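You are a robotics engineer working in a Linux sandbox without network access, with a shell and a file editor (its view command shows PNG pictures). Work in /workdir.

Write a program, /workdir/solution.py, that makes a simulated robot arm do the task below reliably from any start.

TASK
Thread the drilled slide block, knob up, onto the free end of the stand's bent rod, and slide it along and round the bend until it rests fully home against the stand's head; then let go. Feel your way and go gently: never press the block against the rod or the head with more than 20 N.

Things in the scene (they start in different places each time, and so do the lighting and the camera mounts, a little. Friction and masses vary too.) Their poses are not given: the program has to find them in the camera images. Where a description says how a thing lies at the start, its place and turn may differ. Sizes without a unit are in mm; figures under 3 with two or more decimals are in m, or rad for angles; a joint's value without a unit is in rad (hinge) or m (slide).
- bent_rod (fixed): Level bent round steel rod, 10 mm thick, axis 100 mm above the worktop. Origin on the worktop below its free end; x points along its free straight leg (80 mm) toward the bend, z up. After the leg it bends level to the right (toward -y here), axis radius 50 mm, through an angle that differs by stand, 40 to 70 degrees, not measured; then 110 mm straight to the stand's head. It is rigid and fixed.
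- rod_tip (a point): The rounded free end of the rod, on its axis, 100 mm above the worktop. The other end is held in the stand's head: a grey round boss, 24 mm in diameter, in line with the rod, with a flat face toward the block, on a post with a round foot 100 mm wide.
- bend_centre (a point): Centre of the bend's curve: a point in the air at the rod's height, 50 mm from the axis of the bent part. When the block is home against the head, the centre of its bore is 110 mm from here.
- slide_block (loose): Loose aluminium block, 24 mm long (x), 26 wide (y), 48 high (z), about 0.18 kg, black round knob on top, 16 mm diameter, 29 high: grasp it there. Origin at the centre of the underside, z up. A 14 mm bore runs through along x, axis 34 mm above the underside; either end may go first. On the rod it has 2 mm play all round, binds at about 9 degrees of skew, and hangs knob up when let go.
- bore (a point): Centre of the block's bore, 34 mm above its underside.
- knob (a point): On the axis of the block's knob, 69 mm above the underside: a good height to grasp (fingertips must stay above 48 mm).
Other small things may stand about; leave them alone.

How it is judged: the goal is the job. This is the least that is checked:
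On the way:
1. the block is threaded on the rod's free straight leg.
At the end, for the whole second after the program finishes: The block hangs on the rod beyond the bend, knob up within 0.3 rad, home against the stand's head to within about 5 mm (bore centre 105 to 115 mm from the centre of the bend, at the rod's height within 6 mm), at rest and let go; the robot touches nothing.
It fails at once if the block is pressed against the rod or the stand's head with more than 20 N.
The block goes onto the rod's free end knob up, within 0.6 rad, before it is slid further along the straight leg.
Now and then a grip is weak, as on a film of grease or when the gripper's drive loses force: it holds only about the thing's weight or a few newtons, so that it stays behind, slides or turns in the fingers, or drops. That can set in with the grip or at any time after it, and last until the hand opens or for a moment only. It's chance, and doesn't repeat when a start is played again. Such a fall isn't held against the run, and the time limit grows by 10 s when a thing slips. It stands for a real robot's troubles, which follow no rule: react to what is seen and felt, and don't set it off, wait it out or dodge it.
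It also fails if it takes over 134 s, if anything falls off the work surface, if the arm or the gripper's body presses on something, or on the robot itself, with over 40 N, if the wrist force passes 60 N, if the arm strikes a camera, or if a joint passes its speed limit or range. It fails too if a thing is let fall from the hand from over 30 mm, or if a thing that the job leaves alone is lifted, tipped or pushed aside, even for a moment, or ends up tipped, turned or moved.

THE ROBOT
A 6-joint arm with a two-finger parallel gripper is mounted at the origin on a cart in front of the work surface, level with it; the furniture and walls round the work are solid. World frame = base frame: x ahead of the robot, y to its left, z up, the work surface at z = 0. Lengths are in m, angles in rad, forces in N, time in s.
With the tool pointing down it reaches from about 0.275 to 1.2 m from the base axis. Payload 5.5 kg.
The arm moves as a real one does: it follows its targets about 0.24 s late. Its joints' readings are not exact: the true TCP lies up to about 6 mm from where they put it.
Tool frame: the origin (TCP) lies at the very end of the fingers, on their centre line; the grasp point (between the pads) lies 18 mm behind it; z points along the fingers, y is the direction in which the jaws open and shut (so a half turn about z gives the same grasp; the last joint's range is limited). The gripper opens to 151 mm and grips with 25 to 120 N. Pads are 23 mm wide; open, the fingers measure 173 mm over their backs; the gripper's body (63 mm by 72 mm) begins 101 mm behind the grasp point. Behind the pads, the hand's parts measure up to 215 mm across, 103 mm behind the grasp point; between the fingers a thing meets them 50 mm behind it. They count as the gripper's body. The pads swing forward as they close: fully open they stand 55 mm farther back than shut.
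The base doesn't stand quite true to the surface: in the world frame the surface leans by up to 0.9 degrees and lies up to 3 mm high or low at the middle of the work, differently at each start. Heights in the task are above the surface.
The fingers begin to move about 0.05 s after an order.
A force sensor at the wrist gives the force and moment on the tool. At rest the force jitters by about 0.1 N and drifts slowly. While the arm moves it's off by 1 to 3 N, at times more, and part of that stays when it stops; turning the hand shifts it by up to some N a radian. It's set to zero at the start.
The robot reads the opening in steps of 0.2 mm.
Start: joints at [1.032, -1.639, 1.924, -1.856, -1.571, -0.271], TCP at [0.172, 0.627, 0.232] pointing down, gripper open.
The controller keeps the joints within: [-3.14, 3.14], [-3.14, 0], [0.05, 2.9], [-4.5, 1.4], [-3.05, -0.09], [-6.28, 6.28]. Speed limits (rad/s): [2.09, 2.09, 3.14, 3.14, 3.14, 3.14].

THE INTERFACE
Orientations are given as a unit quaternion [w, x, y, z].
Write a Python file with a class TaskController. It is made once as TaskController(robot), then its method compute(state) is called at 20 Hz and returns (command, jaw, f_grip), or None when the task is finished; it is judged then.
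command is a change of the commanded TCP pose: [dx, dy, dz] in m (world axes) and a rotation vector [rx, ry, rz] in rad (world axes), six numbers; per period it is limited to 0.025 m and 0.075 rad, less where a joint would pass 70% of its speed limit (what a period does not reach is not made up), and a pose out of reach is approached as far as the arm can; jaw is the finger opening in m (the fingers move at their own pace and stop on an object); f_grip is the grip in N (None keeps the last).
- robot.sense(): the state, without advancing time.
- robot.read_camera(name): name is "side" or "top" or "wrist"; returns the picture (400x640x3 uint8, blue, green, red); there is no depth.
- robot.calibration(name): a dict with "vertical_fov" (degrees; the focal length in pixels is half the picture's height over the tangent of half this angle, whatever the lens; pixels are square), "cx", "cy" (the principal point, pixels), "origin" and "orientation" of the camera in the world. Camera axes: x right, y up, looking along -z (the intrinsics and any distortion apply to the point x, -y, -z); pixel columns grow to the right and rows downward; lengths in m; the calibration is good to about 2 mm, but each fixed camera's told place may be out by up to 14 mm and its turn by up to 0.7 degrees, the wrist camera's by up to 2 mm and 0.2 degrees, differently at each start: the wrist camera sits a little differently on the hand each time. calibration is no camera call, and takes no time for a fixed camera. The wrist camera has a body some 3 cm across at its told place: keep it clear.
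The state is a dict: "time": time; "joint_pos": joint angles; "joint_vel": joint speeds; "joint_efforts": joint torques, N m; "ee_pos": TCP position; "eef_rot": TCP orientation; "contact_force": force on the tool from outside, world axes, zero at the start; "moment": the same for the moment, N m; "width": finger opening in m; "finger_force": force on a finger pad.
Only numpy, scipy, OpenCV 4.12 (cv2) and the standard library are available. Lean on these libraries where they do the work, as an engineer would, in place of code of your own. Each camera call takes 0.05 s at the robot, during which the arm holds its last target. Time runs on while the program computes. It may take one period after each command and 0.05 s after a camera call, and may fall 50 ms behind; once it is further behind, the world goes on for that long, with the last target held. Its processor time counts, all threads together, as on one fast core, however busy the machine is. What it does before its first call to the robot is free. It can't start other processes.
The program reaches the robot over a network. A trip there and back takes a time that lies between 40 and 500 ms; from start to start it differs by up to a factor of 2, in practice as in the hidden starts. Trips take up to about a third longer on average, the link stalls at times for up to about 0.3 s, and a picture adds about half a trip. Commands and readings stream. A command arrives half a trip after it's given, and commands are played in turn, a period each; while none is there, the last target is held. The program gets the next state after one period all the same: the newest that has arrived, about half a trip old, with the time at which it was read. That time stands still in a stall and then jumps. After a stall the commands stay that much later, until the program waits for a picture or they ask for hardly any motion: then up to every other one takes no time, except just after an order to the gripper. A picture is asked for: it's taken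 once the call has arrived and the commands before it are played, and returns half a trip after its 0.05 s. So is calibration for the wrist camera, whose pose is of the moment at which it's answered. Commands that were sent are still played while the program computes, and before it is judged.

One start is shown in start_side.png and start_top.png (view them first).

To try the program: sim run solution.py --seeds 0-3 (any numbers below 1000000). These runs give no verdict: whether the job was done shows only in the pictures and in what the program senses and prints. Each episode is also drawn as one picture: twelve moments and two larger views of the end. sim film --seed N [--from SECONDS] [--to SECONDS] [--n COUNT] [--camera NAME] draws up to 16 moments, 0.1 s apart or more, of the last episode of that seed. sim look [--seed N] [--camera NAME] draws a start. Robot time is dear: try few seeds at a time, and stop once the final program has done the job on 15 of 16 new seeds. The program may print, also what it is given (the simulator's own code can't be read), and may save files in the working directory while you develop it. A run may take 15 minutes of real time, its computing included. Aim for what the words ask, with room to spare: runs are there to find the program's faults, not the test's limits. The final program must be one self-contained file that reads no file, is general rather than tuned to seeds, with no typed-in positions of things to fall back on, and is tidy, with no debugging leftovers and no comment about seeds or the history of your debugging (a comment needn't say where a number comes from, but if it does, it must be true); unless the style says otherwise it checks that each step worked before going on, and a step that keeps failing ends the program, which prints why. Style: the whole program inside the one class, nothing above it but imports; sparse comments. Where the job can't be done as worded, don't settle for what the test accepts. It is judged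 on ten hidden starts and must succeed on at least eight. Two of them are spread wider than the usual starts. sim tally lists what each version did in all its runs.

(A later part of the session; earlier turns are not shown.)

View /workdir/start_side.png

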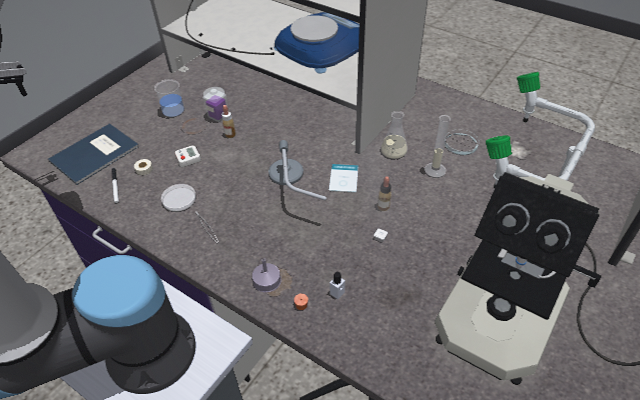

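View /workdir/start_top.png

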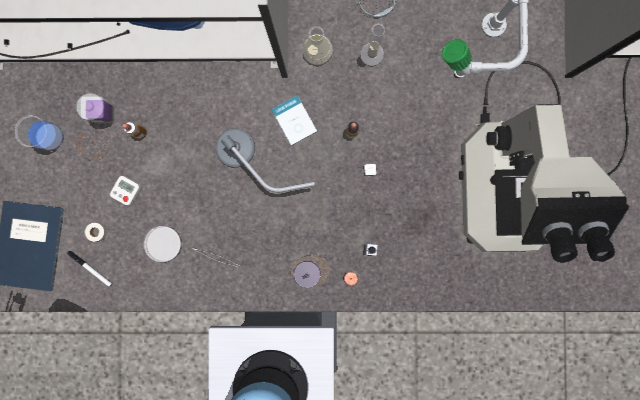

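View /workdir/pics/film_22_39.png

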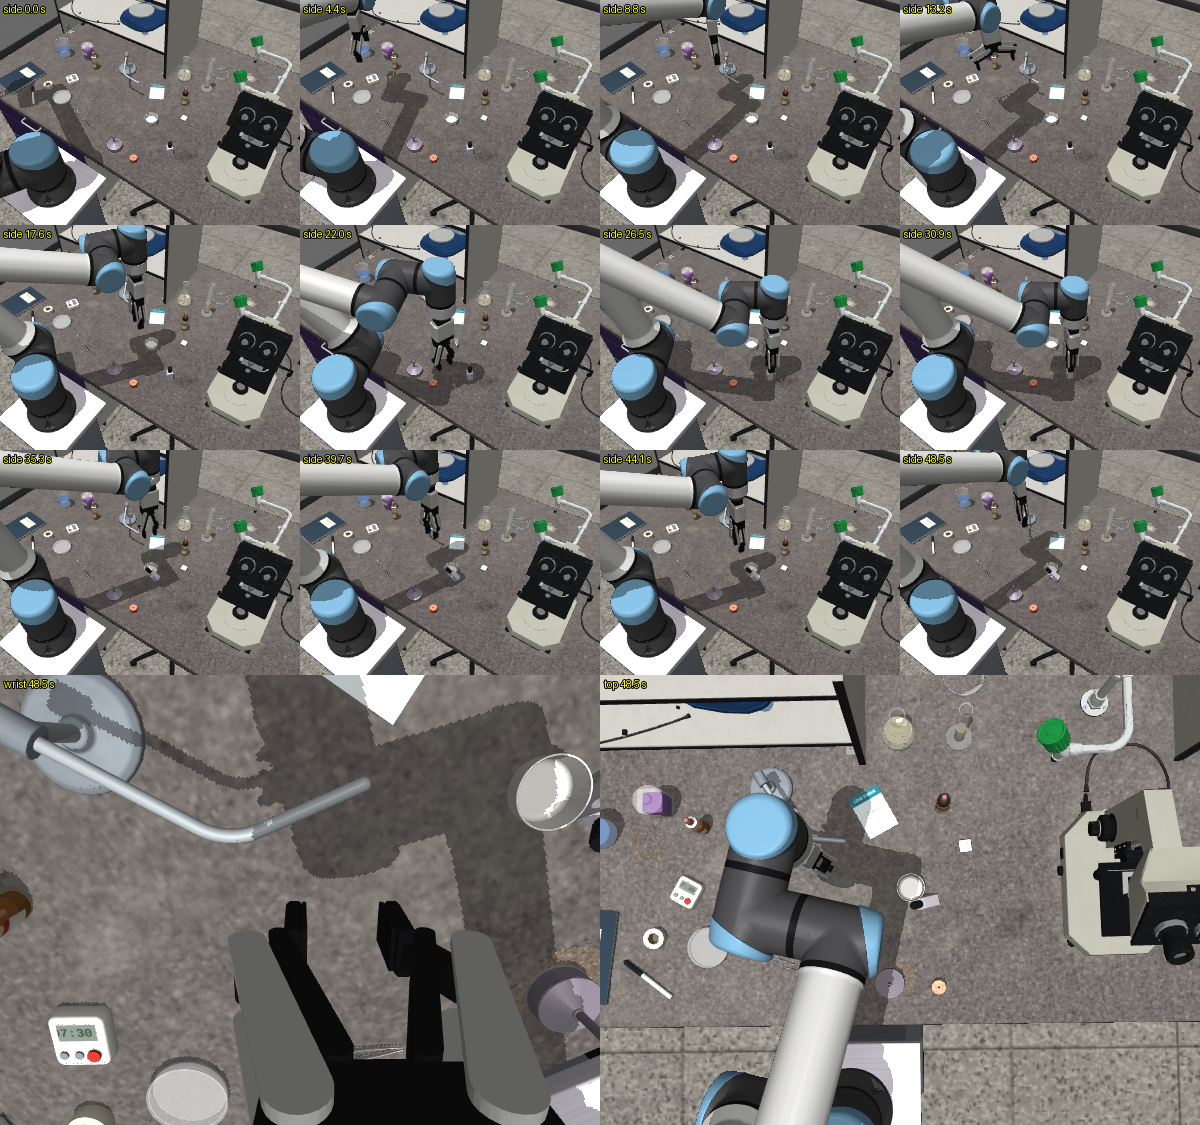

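```bash
cd /workdir; sim run solution.py --seeds 1000-1007
```

```text
seed 1000: ran (102.66 s, 2.85 s of it while the program computed)
  peaks (forces smoothed over 0.04 s; joint_speed as a share of its limit): {'wrist_N': 5.95, 'joint_speed': 0.53}
  printed:
    The block does not sit firmly in the fingers; grasping anew.
    The block is home: measured gap to the head -0.2 mm.
seed 1001: ran (85.43 s, 2.04 s of it while the program computed)
  peaks (forces smoothed over 0.04 s; joint_speed as a share of its limit): {'wrist_N': 5.35, 'joint_speed': 0.59}
  printed:
    The block is home: measured gap to the head 0.2 mm.
seed 1002: ran (79.93 s, 1.82 s of it while the program computed)
  peaks (forces smoothed over 0.04 s; joint_speed as a share of its limit): {'wrist_N': 4.4, 'joint_speed': 0.47}
  printed:
    The block is home: measured gap to the head 0.3 mm.
seed 1003: ran (91.02 s, 2.04 s of it while the program computed)
  peaks (forces smoothed over 0.04 s; joint_speed as a share of its limit): {'wrist_N': 6.04, 'joint_speed': 0.51}
  printed:
    The block is home: measured gap to the head 0.3 mm.
seed 1004: ran (84.48 s, 1.95 s of it while the program computed)
  peaks (forces smoothed over 0.04 s; joint_speed as a share of its limit): {'wrist_N': 5.98, 'joint_speed': 0.58}
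  printed:
    The block is home: measured gap to the head 0.1 mm.
seed 1005: ran (76.47 s, 2.02 s of it while the program computed)
  peaks (forces smoothed over 0.04 s; joint_speed as a share of its limit): {'wrist_N': 5.02, 'joint_speed': 0.56}
  printed:
    The block is home: measured gap to the head 0.7 mm.
seed 1006: ran (82.04 s, 2.09 s of it while the program computed)
  peaks (forces smoothed over 0.04 s; joint_speed as a share of its limit): {'wrist_N': 5.67, 'joint_speed': 0.57}
  printed:
    The block is home: measured gap to the head 0.0 mm.
seed 1007: ran (85.28 s, 2.02 s of it while the program computed)
  peaks (forces smoothed over 0.04 s; joint_speed as a share of its limit): {'wrist_N': 6.76, 'joint_speed': 0.52}
  printed:
    The block is home: measured gap to the head -0.0 mm.
seed 1000 drawn, picture: /workdir/pics/film_30_1000.png
seed 1001 drawn, picture: /workdir/pics/film_30_1001.png
seed 1002 drawn, picture: /workdir/pics/film_30_1002.png
seed 1003 drawn, picture: /workdir/pics/film_30_1003.png
seed 1004 drawn, picture: /workdir/pics/film_30_1004.png
seed 1005 drawn, picture: /workdir/pics/film_30_1005.png
seed 1006 drawn, picture: /workdir/pics/film_30_1006.png
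seed 1007 drawn, picture: /workdir/pics/film_30_1007.png
8 run
```

```bash
cd /workdir; sim run solution.py --seeds 1008-1015; python3 - <<'E'
import cv2,glob,numpy as np
T=[];U=[]
for s in range(1000,1016):
    im=cv2.imread(sorted(glob.glob(f'pics/film_*_{s}.png'))[-1]); a=cv2.resize(im[790:970,240:420],None,fx=2,fy=2,interpolation=cv2.INTER_CUBIC); cv2.putText(a,str(s),(5,20),0,.7,(0,255,255),2); T.append(a)
    U.append(np.hstack([im[40:200,60:240],im[490:650,960:1140]]))
cv2.imwrite('m.png',np.vstack([np.hstack(T[i:i+4]) for i in range(0,16,4)]))
cv2.imwrite('m2.png',cv2.resize(np.vstack([np.hstack(U[i:i+3]+[U[0]*0]*(3-len(U[i:i+3]))) for i in range(0,16,3)]),None,fx=1.7,fy=1.7,interpolation=cv2.INTER_CUBIC))
E
```

View /workdir/m.png

View /workdir/m2.png

```text
seed 1008: ran (76.46 s, 1.93 s of it while the program computed)
  peaks (forces smoothed over 0.04 s; joint_speed as a share of its limit): {'wrist_N': 4.72, 'joint_speed': 0.53}
  printed:
    The block is home: measured gap to the head 0.8 mm.
seed 1009: ran (77.48 s, 1.9 s of it while the program computed)
  peaks (forces smoothed over 0.04 s; joint_speed as a share of its limit): {'wrist_N': 5.06, 'joint_speed': 0.49}
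  printed:
    The block is home: measured gap to the head 0.9 mm.
seed 1010: ran (82.23 s, 2.57 s of it while the program computed)
  peaks (forces smoothed over 0.04 s; joint_speed as a share of its limit): {'wrist_N': 5.8, 'joint_speed': 0.5}
  printed:
    The block is home: measured gap to the head 0.5 mm.
seed 1011: ran (84.67 s, 1.82 s of it while the program computed)
  peaks (forces smoothed over 0.04 s; joint_speed as a share of its limit): {'wrist_N': 5.52, 'joint_speed': 0.51}
  printed:
    The block is home: measured gap to the head -0.0 mm.
seed 1012: ran (82.33 s, 2.26 s of it while the program computed)
  peaks (forces smoothed over 0.04 s; joint_speed as a share of its limit): {'wrist_N': 4.65, 'joint_speed': 0.49}
  printed:
    The block is home: measured gap to the head 0.7 mm.
seed 1013: ran (80.6 s, 2.5 s of it while the program computed)
  peaks (forces smoothed over 0.04 s; joint_speed as a share of its limit): {'wrist_N': 4.47, 'joint_speed': 0.51}
  printed:
    The block is home: measured gap to the head -0.2 mm.
seed 1014: ran (87.73 s, 2.46 s of it while the program computed)
  peaks (forces smoothed over 0.04 s; joint_speed as a share of its limit): {'wrist_N': 7.07, 'joint_speed': 0.55}
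  printed:
    The block is home: measured gap to the head -0.0 mm.
seed 1015: ran (82.51 s, 1.91 s of it while the program computed)
  peaks (forces smoothed over 0.04 s; joint_speed as a share of its limit): {'wrist_N': 4.94, 'joint_speed': 0.55}
  printed:
    The block is home: measured gap to the head 0.6 mm.
seed 1008 drawn, picture: /workdir/pics/film_38_1008.png
seed 1009 drawn, picture: /workdir/pics/film_38_1009.png
seed 1010 drawn, picture: /workdir/pics/film_38_1010.png
seed 1011 drawn, picture: /workdir/pics/film_38_1011.png
seed 1012 drawn, picture: /workdir/pics/film_38_1012.png
seed 1013 drawn, picture: /workdir/pics/film_38_1013.png
seed 1014 drawn, picture: /workdir/pics/film_38_1014.png
seed 1015 drawn, picture: /workdir/pics/film_38_1015.png
8 run
```

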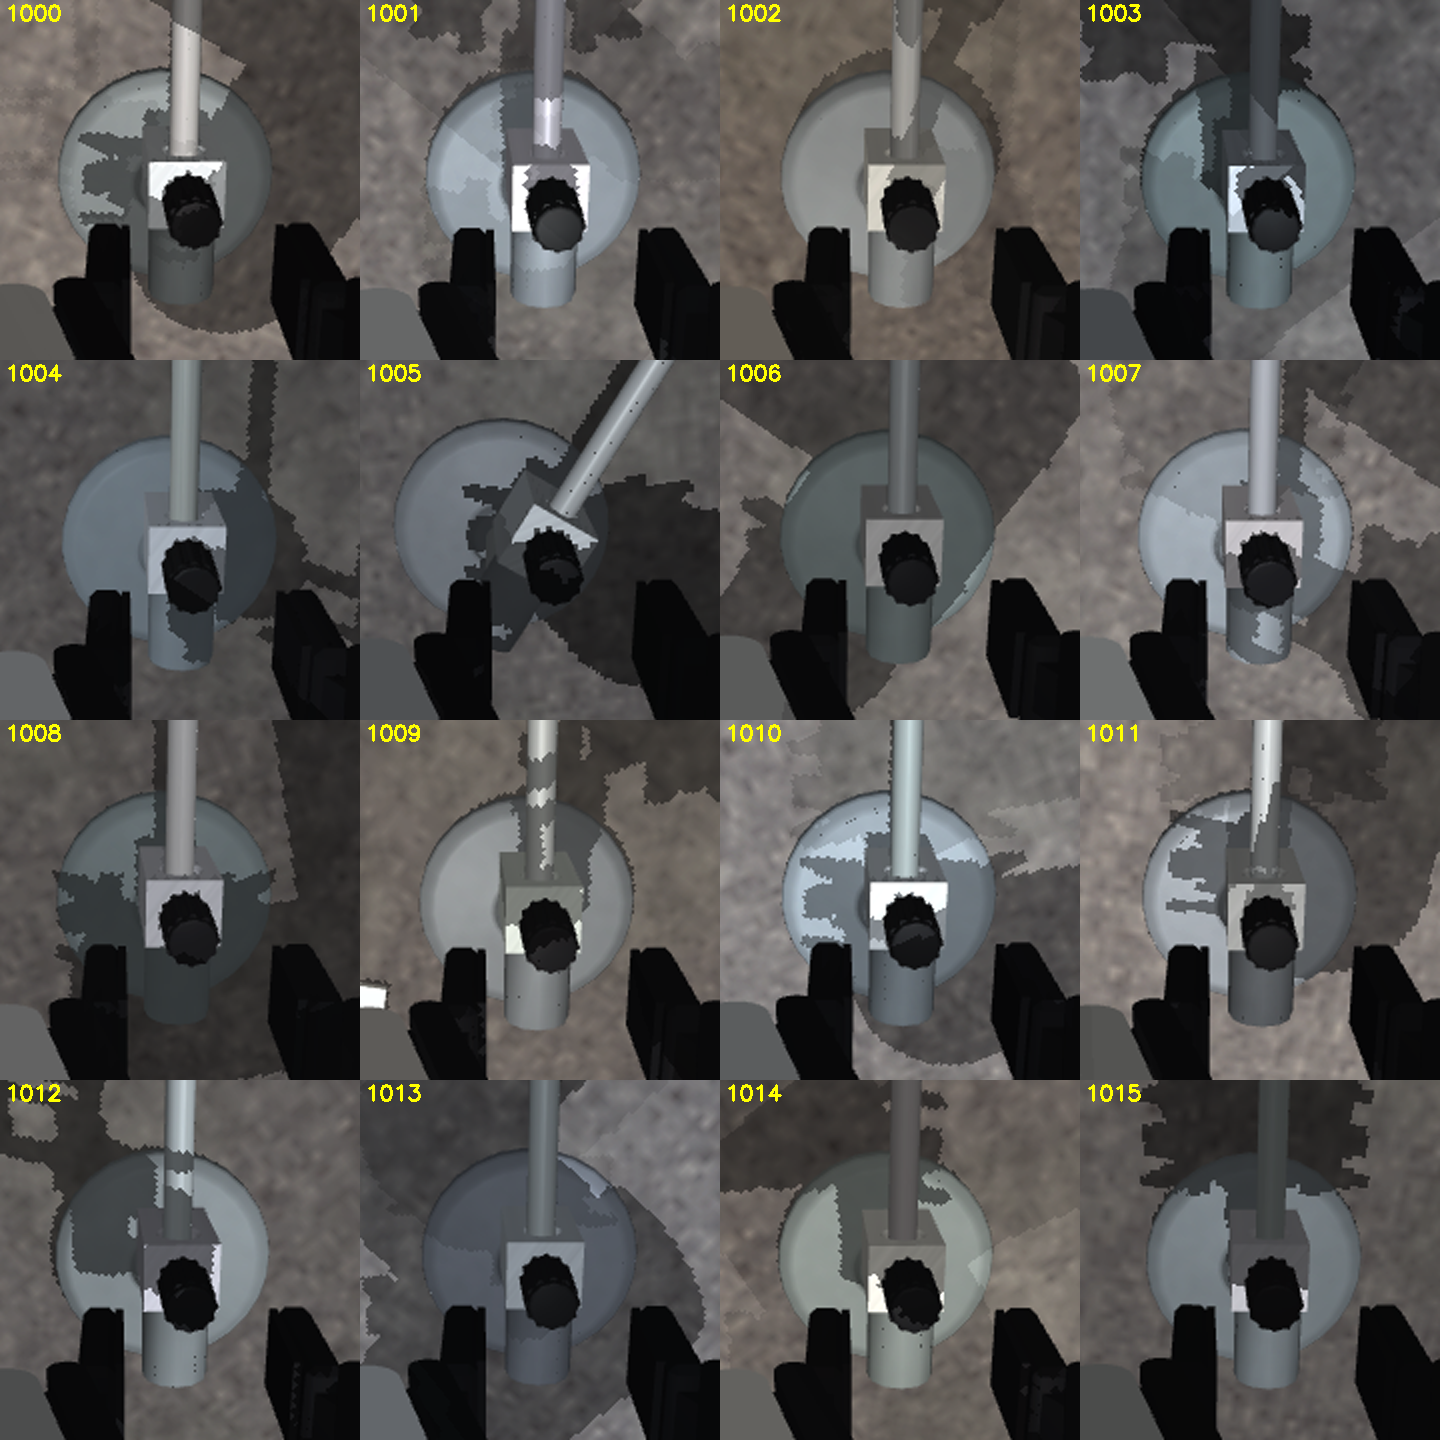

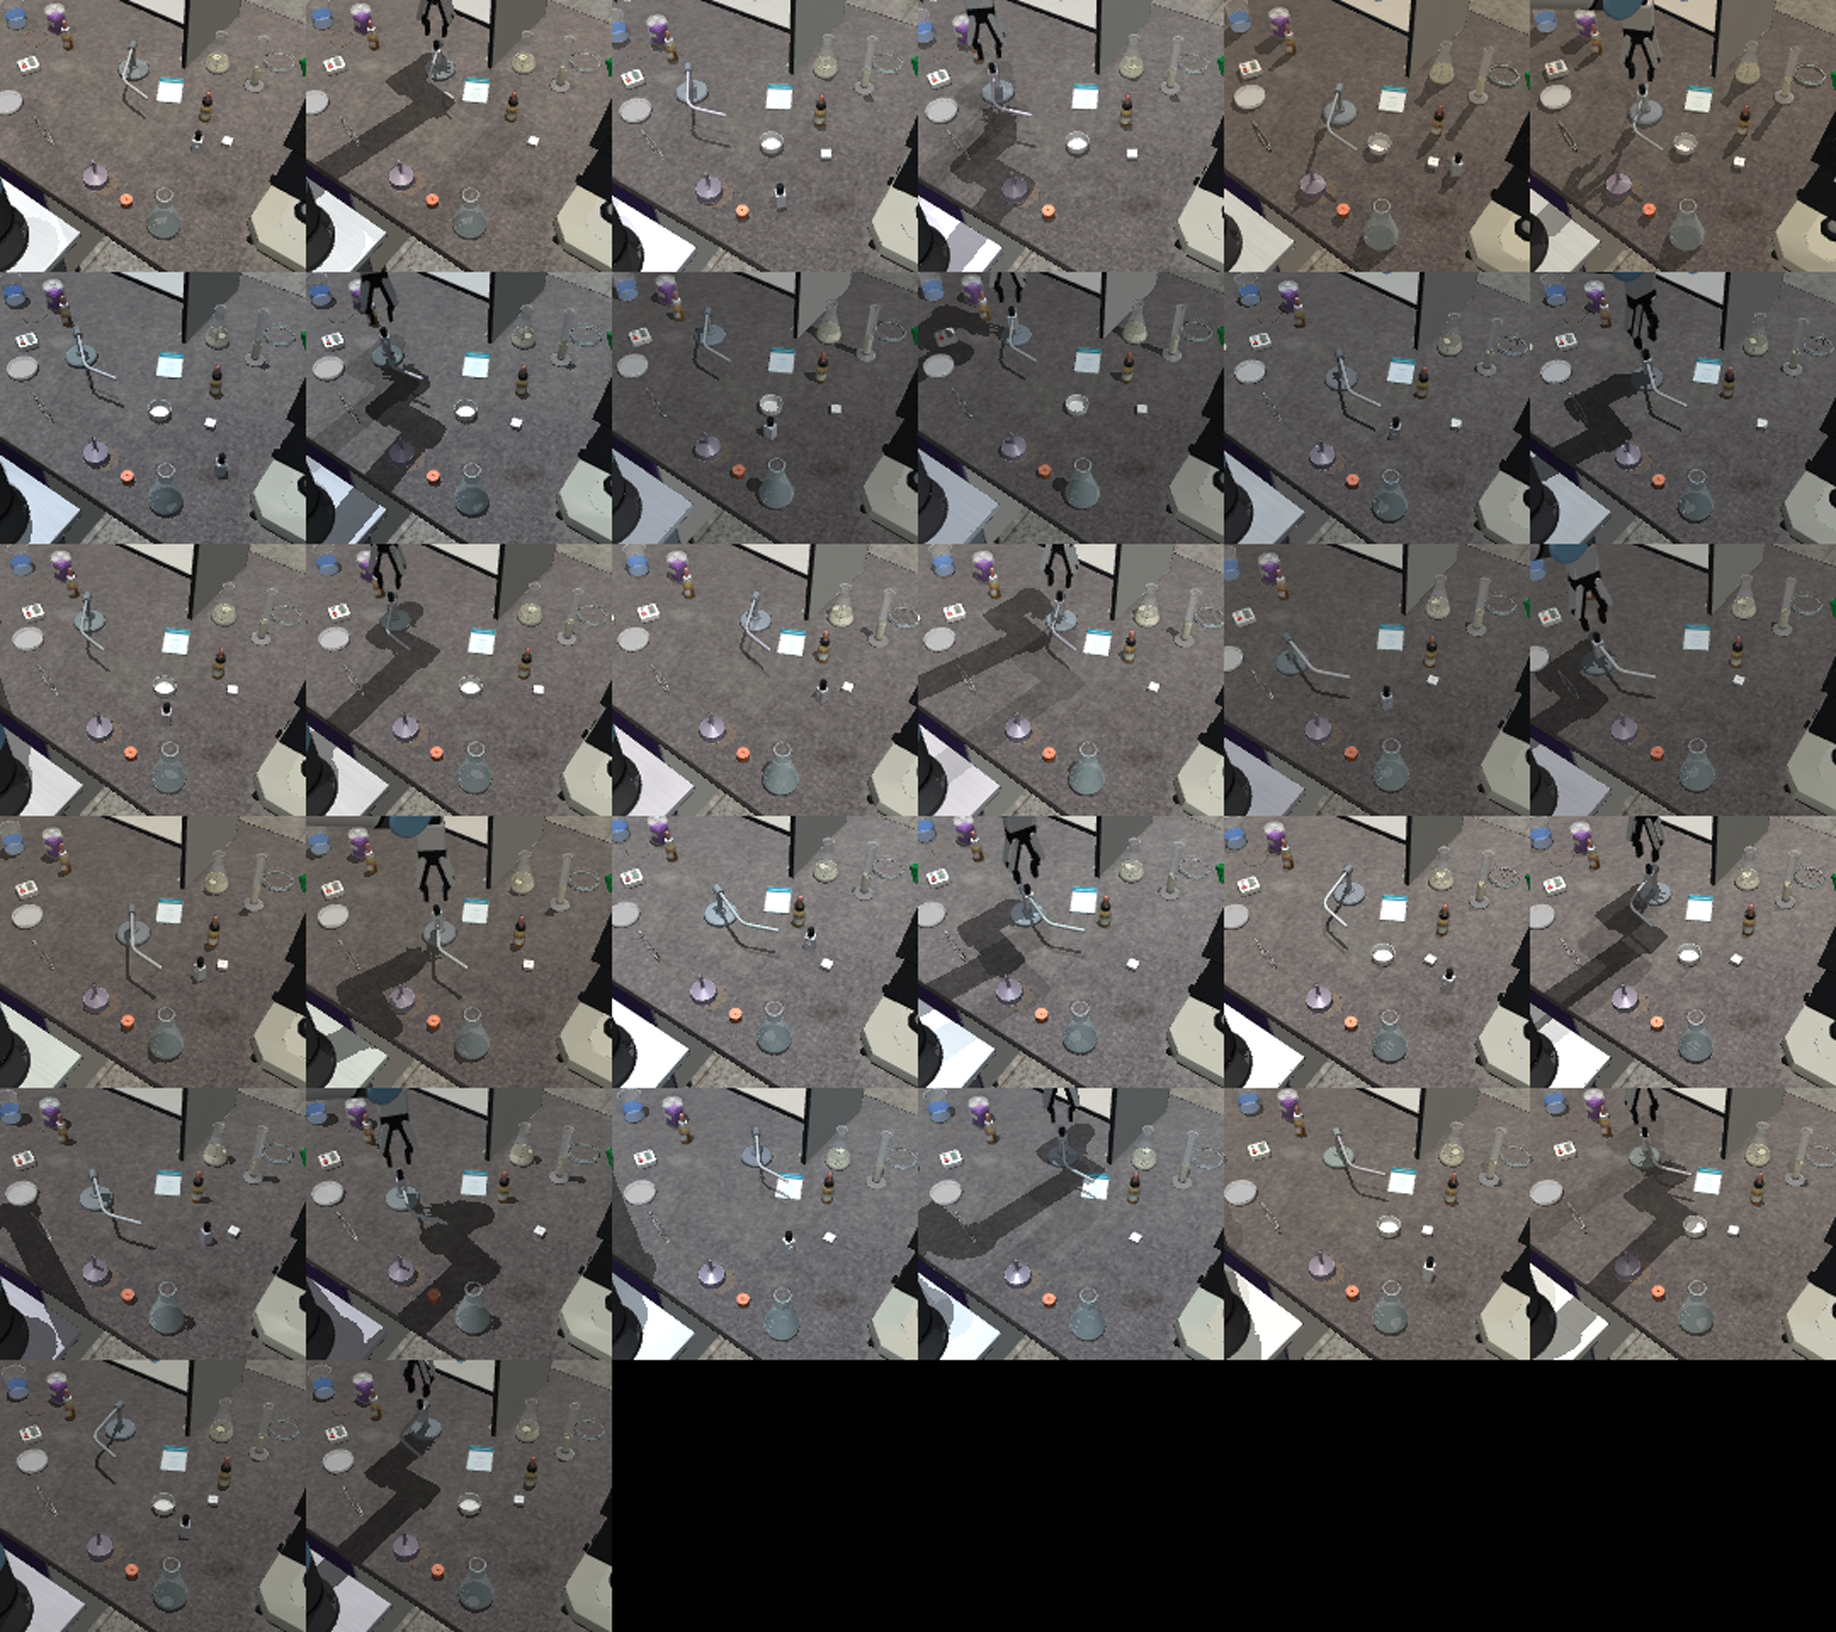

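```bash
cd /workdir; sim tally | tail -30; sed -n 1,60p solution.py; grep -nE "self\.log|pickle|open\(['\"f]|seed" solution.py; rm -f dev.py m.png m2.png
```

```text
versions 1-2: 2 runs
version 3, dev.py: 3 runs, on seeds 20,23,52; peak wrist force 1 N, highest fall 0 mm, largest shift of a thing to be left alone 0 mm
version 4, dev.py: 2 runs, on seeds 0-1; peak wrist force 15 N, highest fall 0 mm, largest shift of a thing to be left alone 0 mm
version 5, dev.py: 4 runs, on seeds 2,9,20,54; peak wrist force 9 N, highest fall 0 mm, largest shift of a thing to be left alone 0 mm
version 6, dev.py: 2 runs, on seeds 3-4; peak wrist force 13 N, highest fall 0 mm, largest shift of a thing to be left alone 0 mm
version 7, dev.py: 2 runs, on seeds 5-6; peak wrist force 3 N, highest fall 95 mm, largest shift of a thing to be left alone 0 mm
version 8, dev.py: 1 runs, on seeds 21; peak wrist force 2 N, highest fall 0 mm, largest shift of a thing to be left alone 0 mm
version 9, dev.py: 1 runs, on seeds 21; peak wrist force 6 N, highest fall 0 mm, largest shift of a thing to be left alone 0 mm
version 10, dev.py: 1 runs, on seeds 22; peak wrist force 7 N, highest fall 1 mm, largest shift of a thing to be left alone 0 mm
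version 11, dev.py: 1 runs, on seeds 7; peak wrist force 6 N, highest fall 0 mm, largest shift of a thing to be left alone 0 mm
version 12, dev.py: 1 runs, on seeds 8; peak wrist force 5 N, highest fall 0 mm, largest shift of a thing to be left alone 0 mm
version 13, dev.py: 2 runs, on seeds 39,44; peak wrist force 5 N, highest fall 94 mm, largest shift of a thing to be left alone 1 mm
version 14, solution.py as it stands: 16 runs, on seeds 1000-1015; peak wrist force 7 N, highest fall 1 mm, largest shift of a thing to be left alone 0 mm
from types import SimpleNamespace

import cv2
import numpy as np
from scipy.ndimage import gaussian_filter1d
from scipy.optimize import least_squares
from scipy.spatial.distance import cdist
from scipy.spatial.transform import Rotation


class TaskController:
    """Threads the slide block onto the bent rod and slides it home."""

    DT = 0.05
    UP = np.array([0.0, 0.0, 1.0])
    ROD_R, ROD_Z, LEG, BEND_R, SHANK, BOSS_R = 0.005, 0.1, 0.08, 0.05, 0.11, 0.012
    HALF_X, HALF_Y, HEIGHT, BORE_Z, BORE_R = 0.012, 0.013, 0.048, 0.034, 0.007
    KNOB_R, KNOB_TOP, GRASP_Z, WEIGHT = 0.008, 0.077, 0.069, 1.8
    WIDE, NARROW, GRIP, PAD_DEPTH, SQUEEZE_SINK = 0.15, 0.04, 40.0, 0.016, 0.0005
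    MIN_REACH, SAFE_Z = 0.33, 0.17
    STAGE = -0.035  # arc length, short of the tip, at which the block is lined up

    class Failure(Exception):
        """The job cannot go on."""

    class Lost(Exception):
        """The fingers have shut on nothing."""

    def __init__(self, robot):
        self.robot = robot
        self.state = robot.sense()
        self.pos, self.rot = self._tool()
        self.yaw = self._bearing(self.rot[:, 0])
        self.jaw = self.WIDE
        self.box = self._block_edges()
        self.trim = np.zeros(6)
        self.idle_forces = [(self.rot, np.zeros(3))]
        self.held = None  # the block's pose in the tool frame
        self.spot = None  # where the block was last known to be
        self.s, self.offset = self.STAGE, np.zeros(2)  # commanded arc length and (left, up) offset of the bore
        self.steps = self._job()

    def compute(self, state):
        self.state = state
        try:
            return next(self.steps, None)
        except self.Failure as why:
            print(f"Stopped at {state['time']:.0f} s: {why}")
            return None

    # ---- geometry ----

    @staticmethod
    def _turn(rotvec):
        return cv2.Rodrigues(np.asarray(rotvec, float))[0]

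    @staticmethod
    def _heading(angle):
        return np.array([np.cos(angle), np.sin(angle), 0.0])
```

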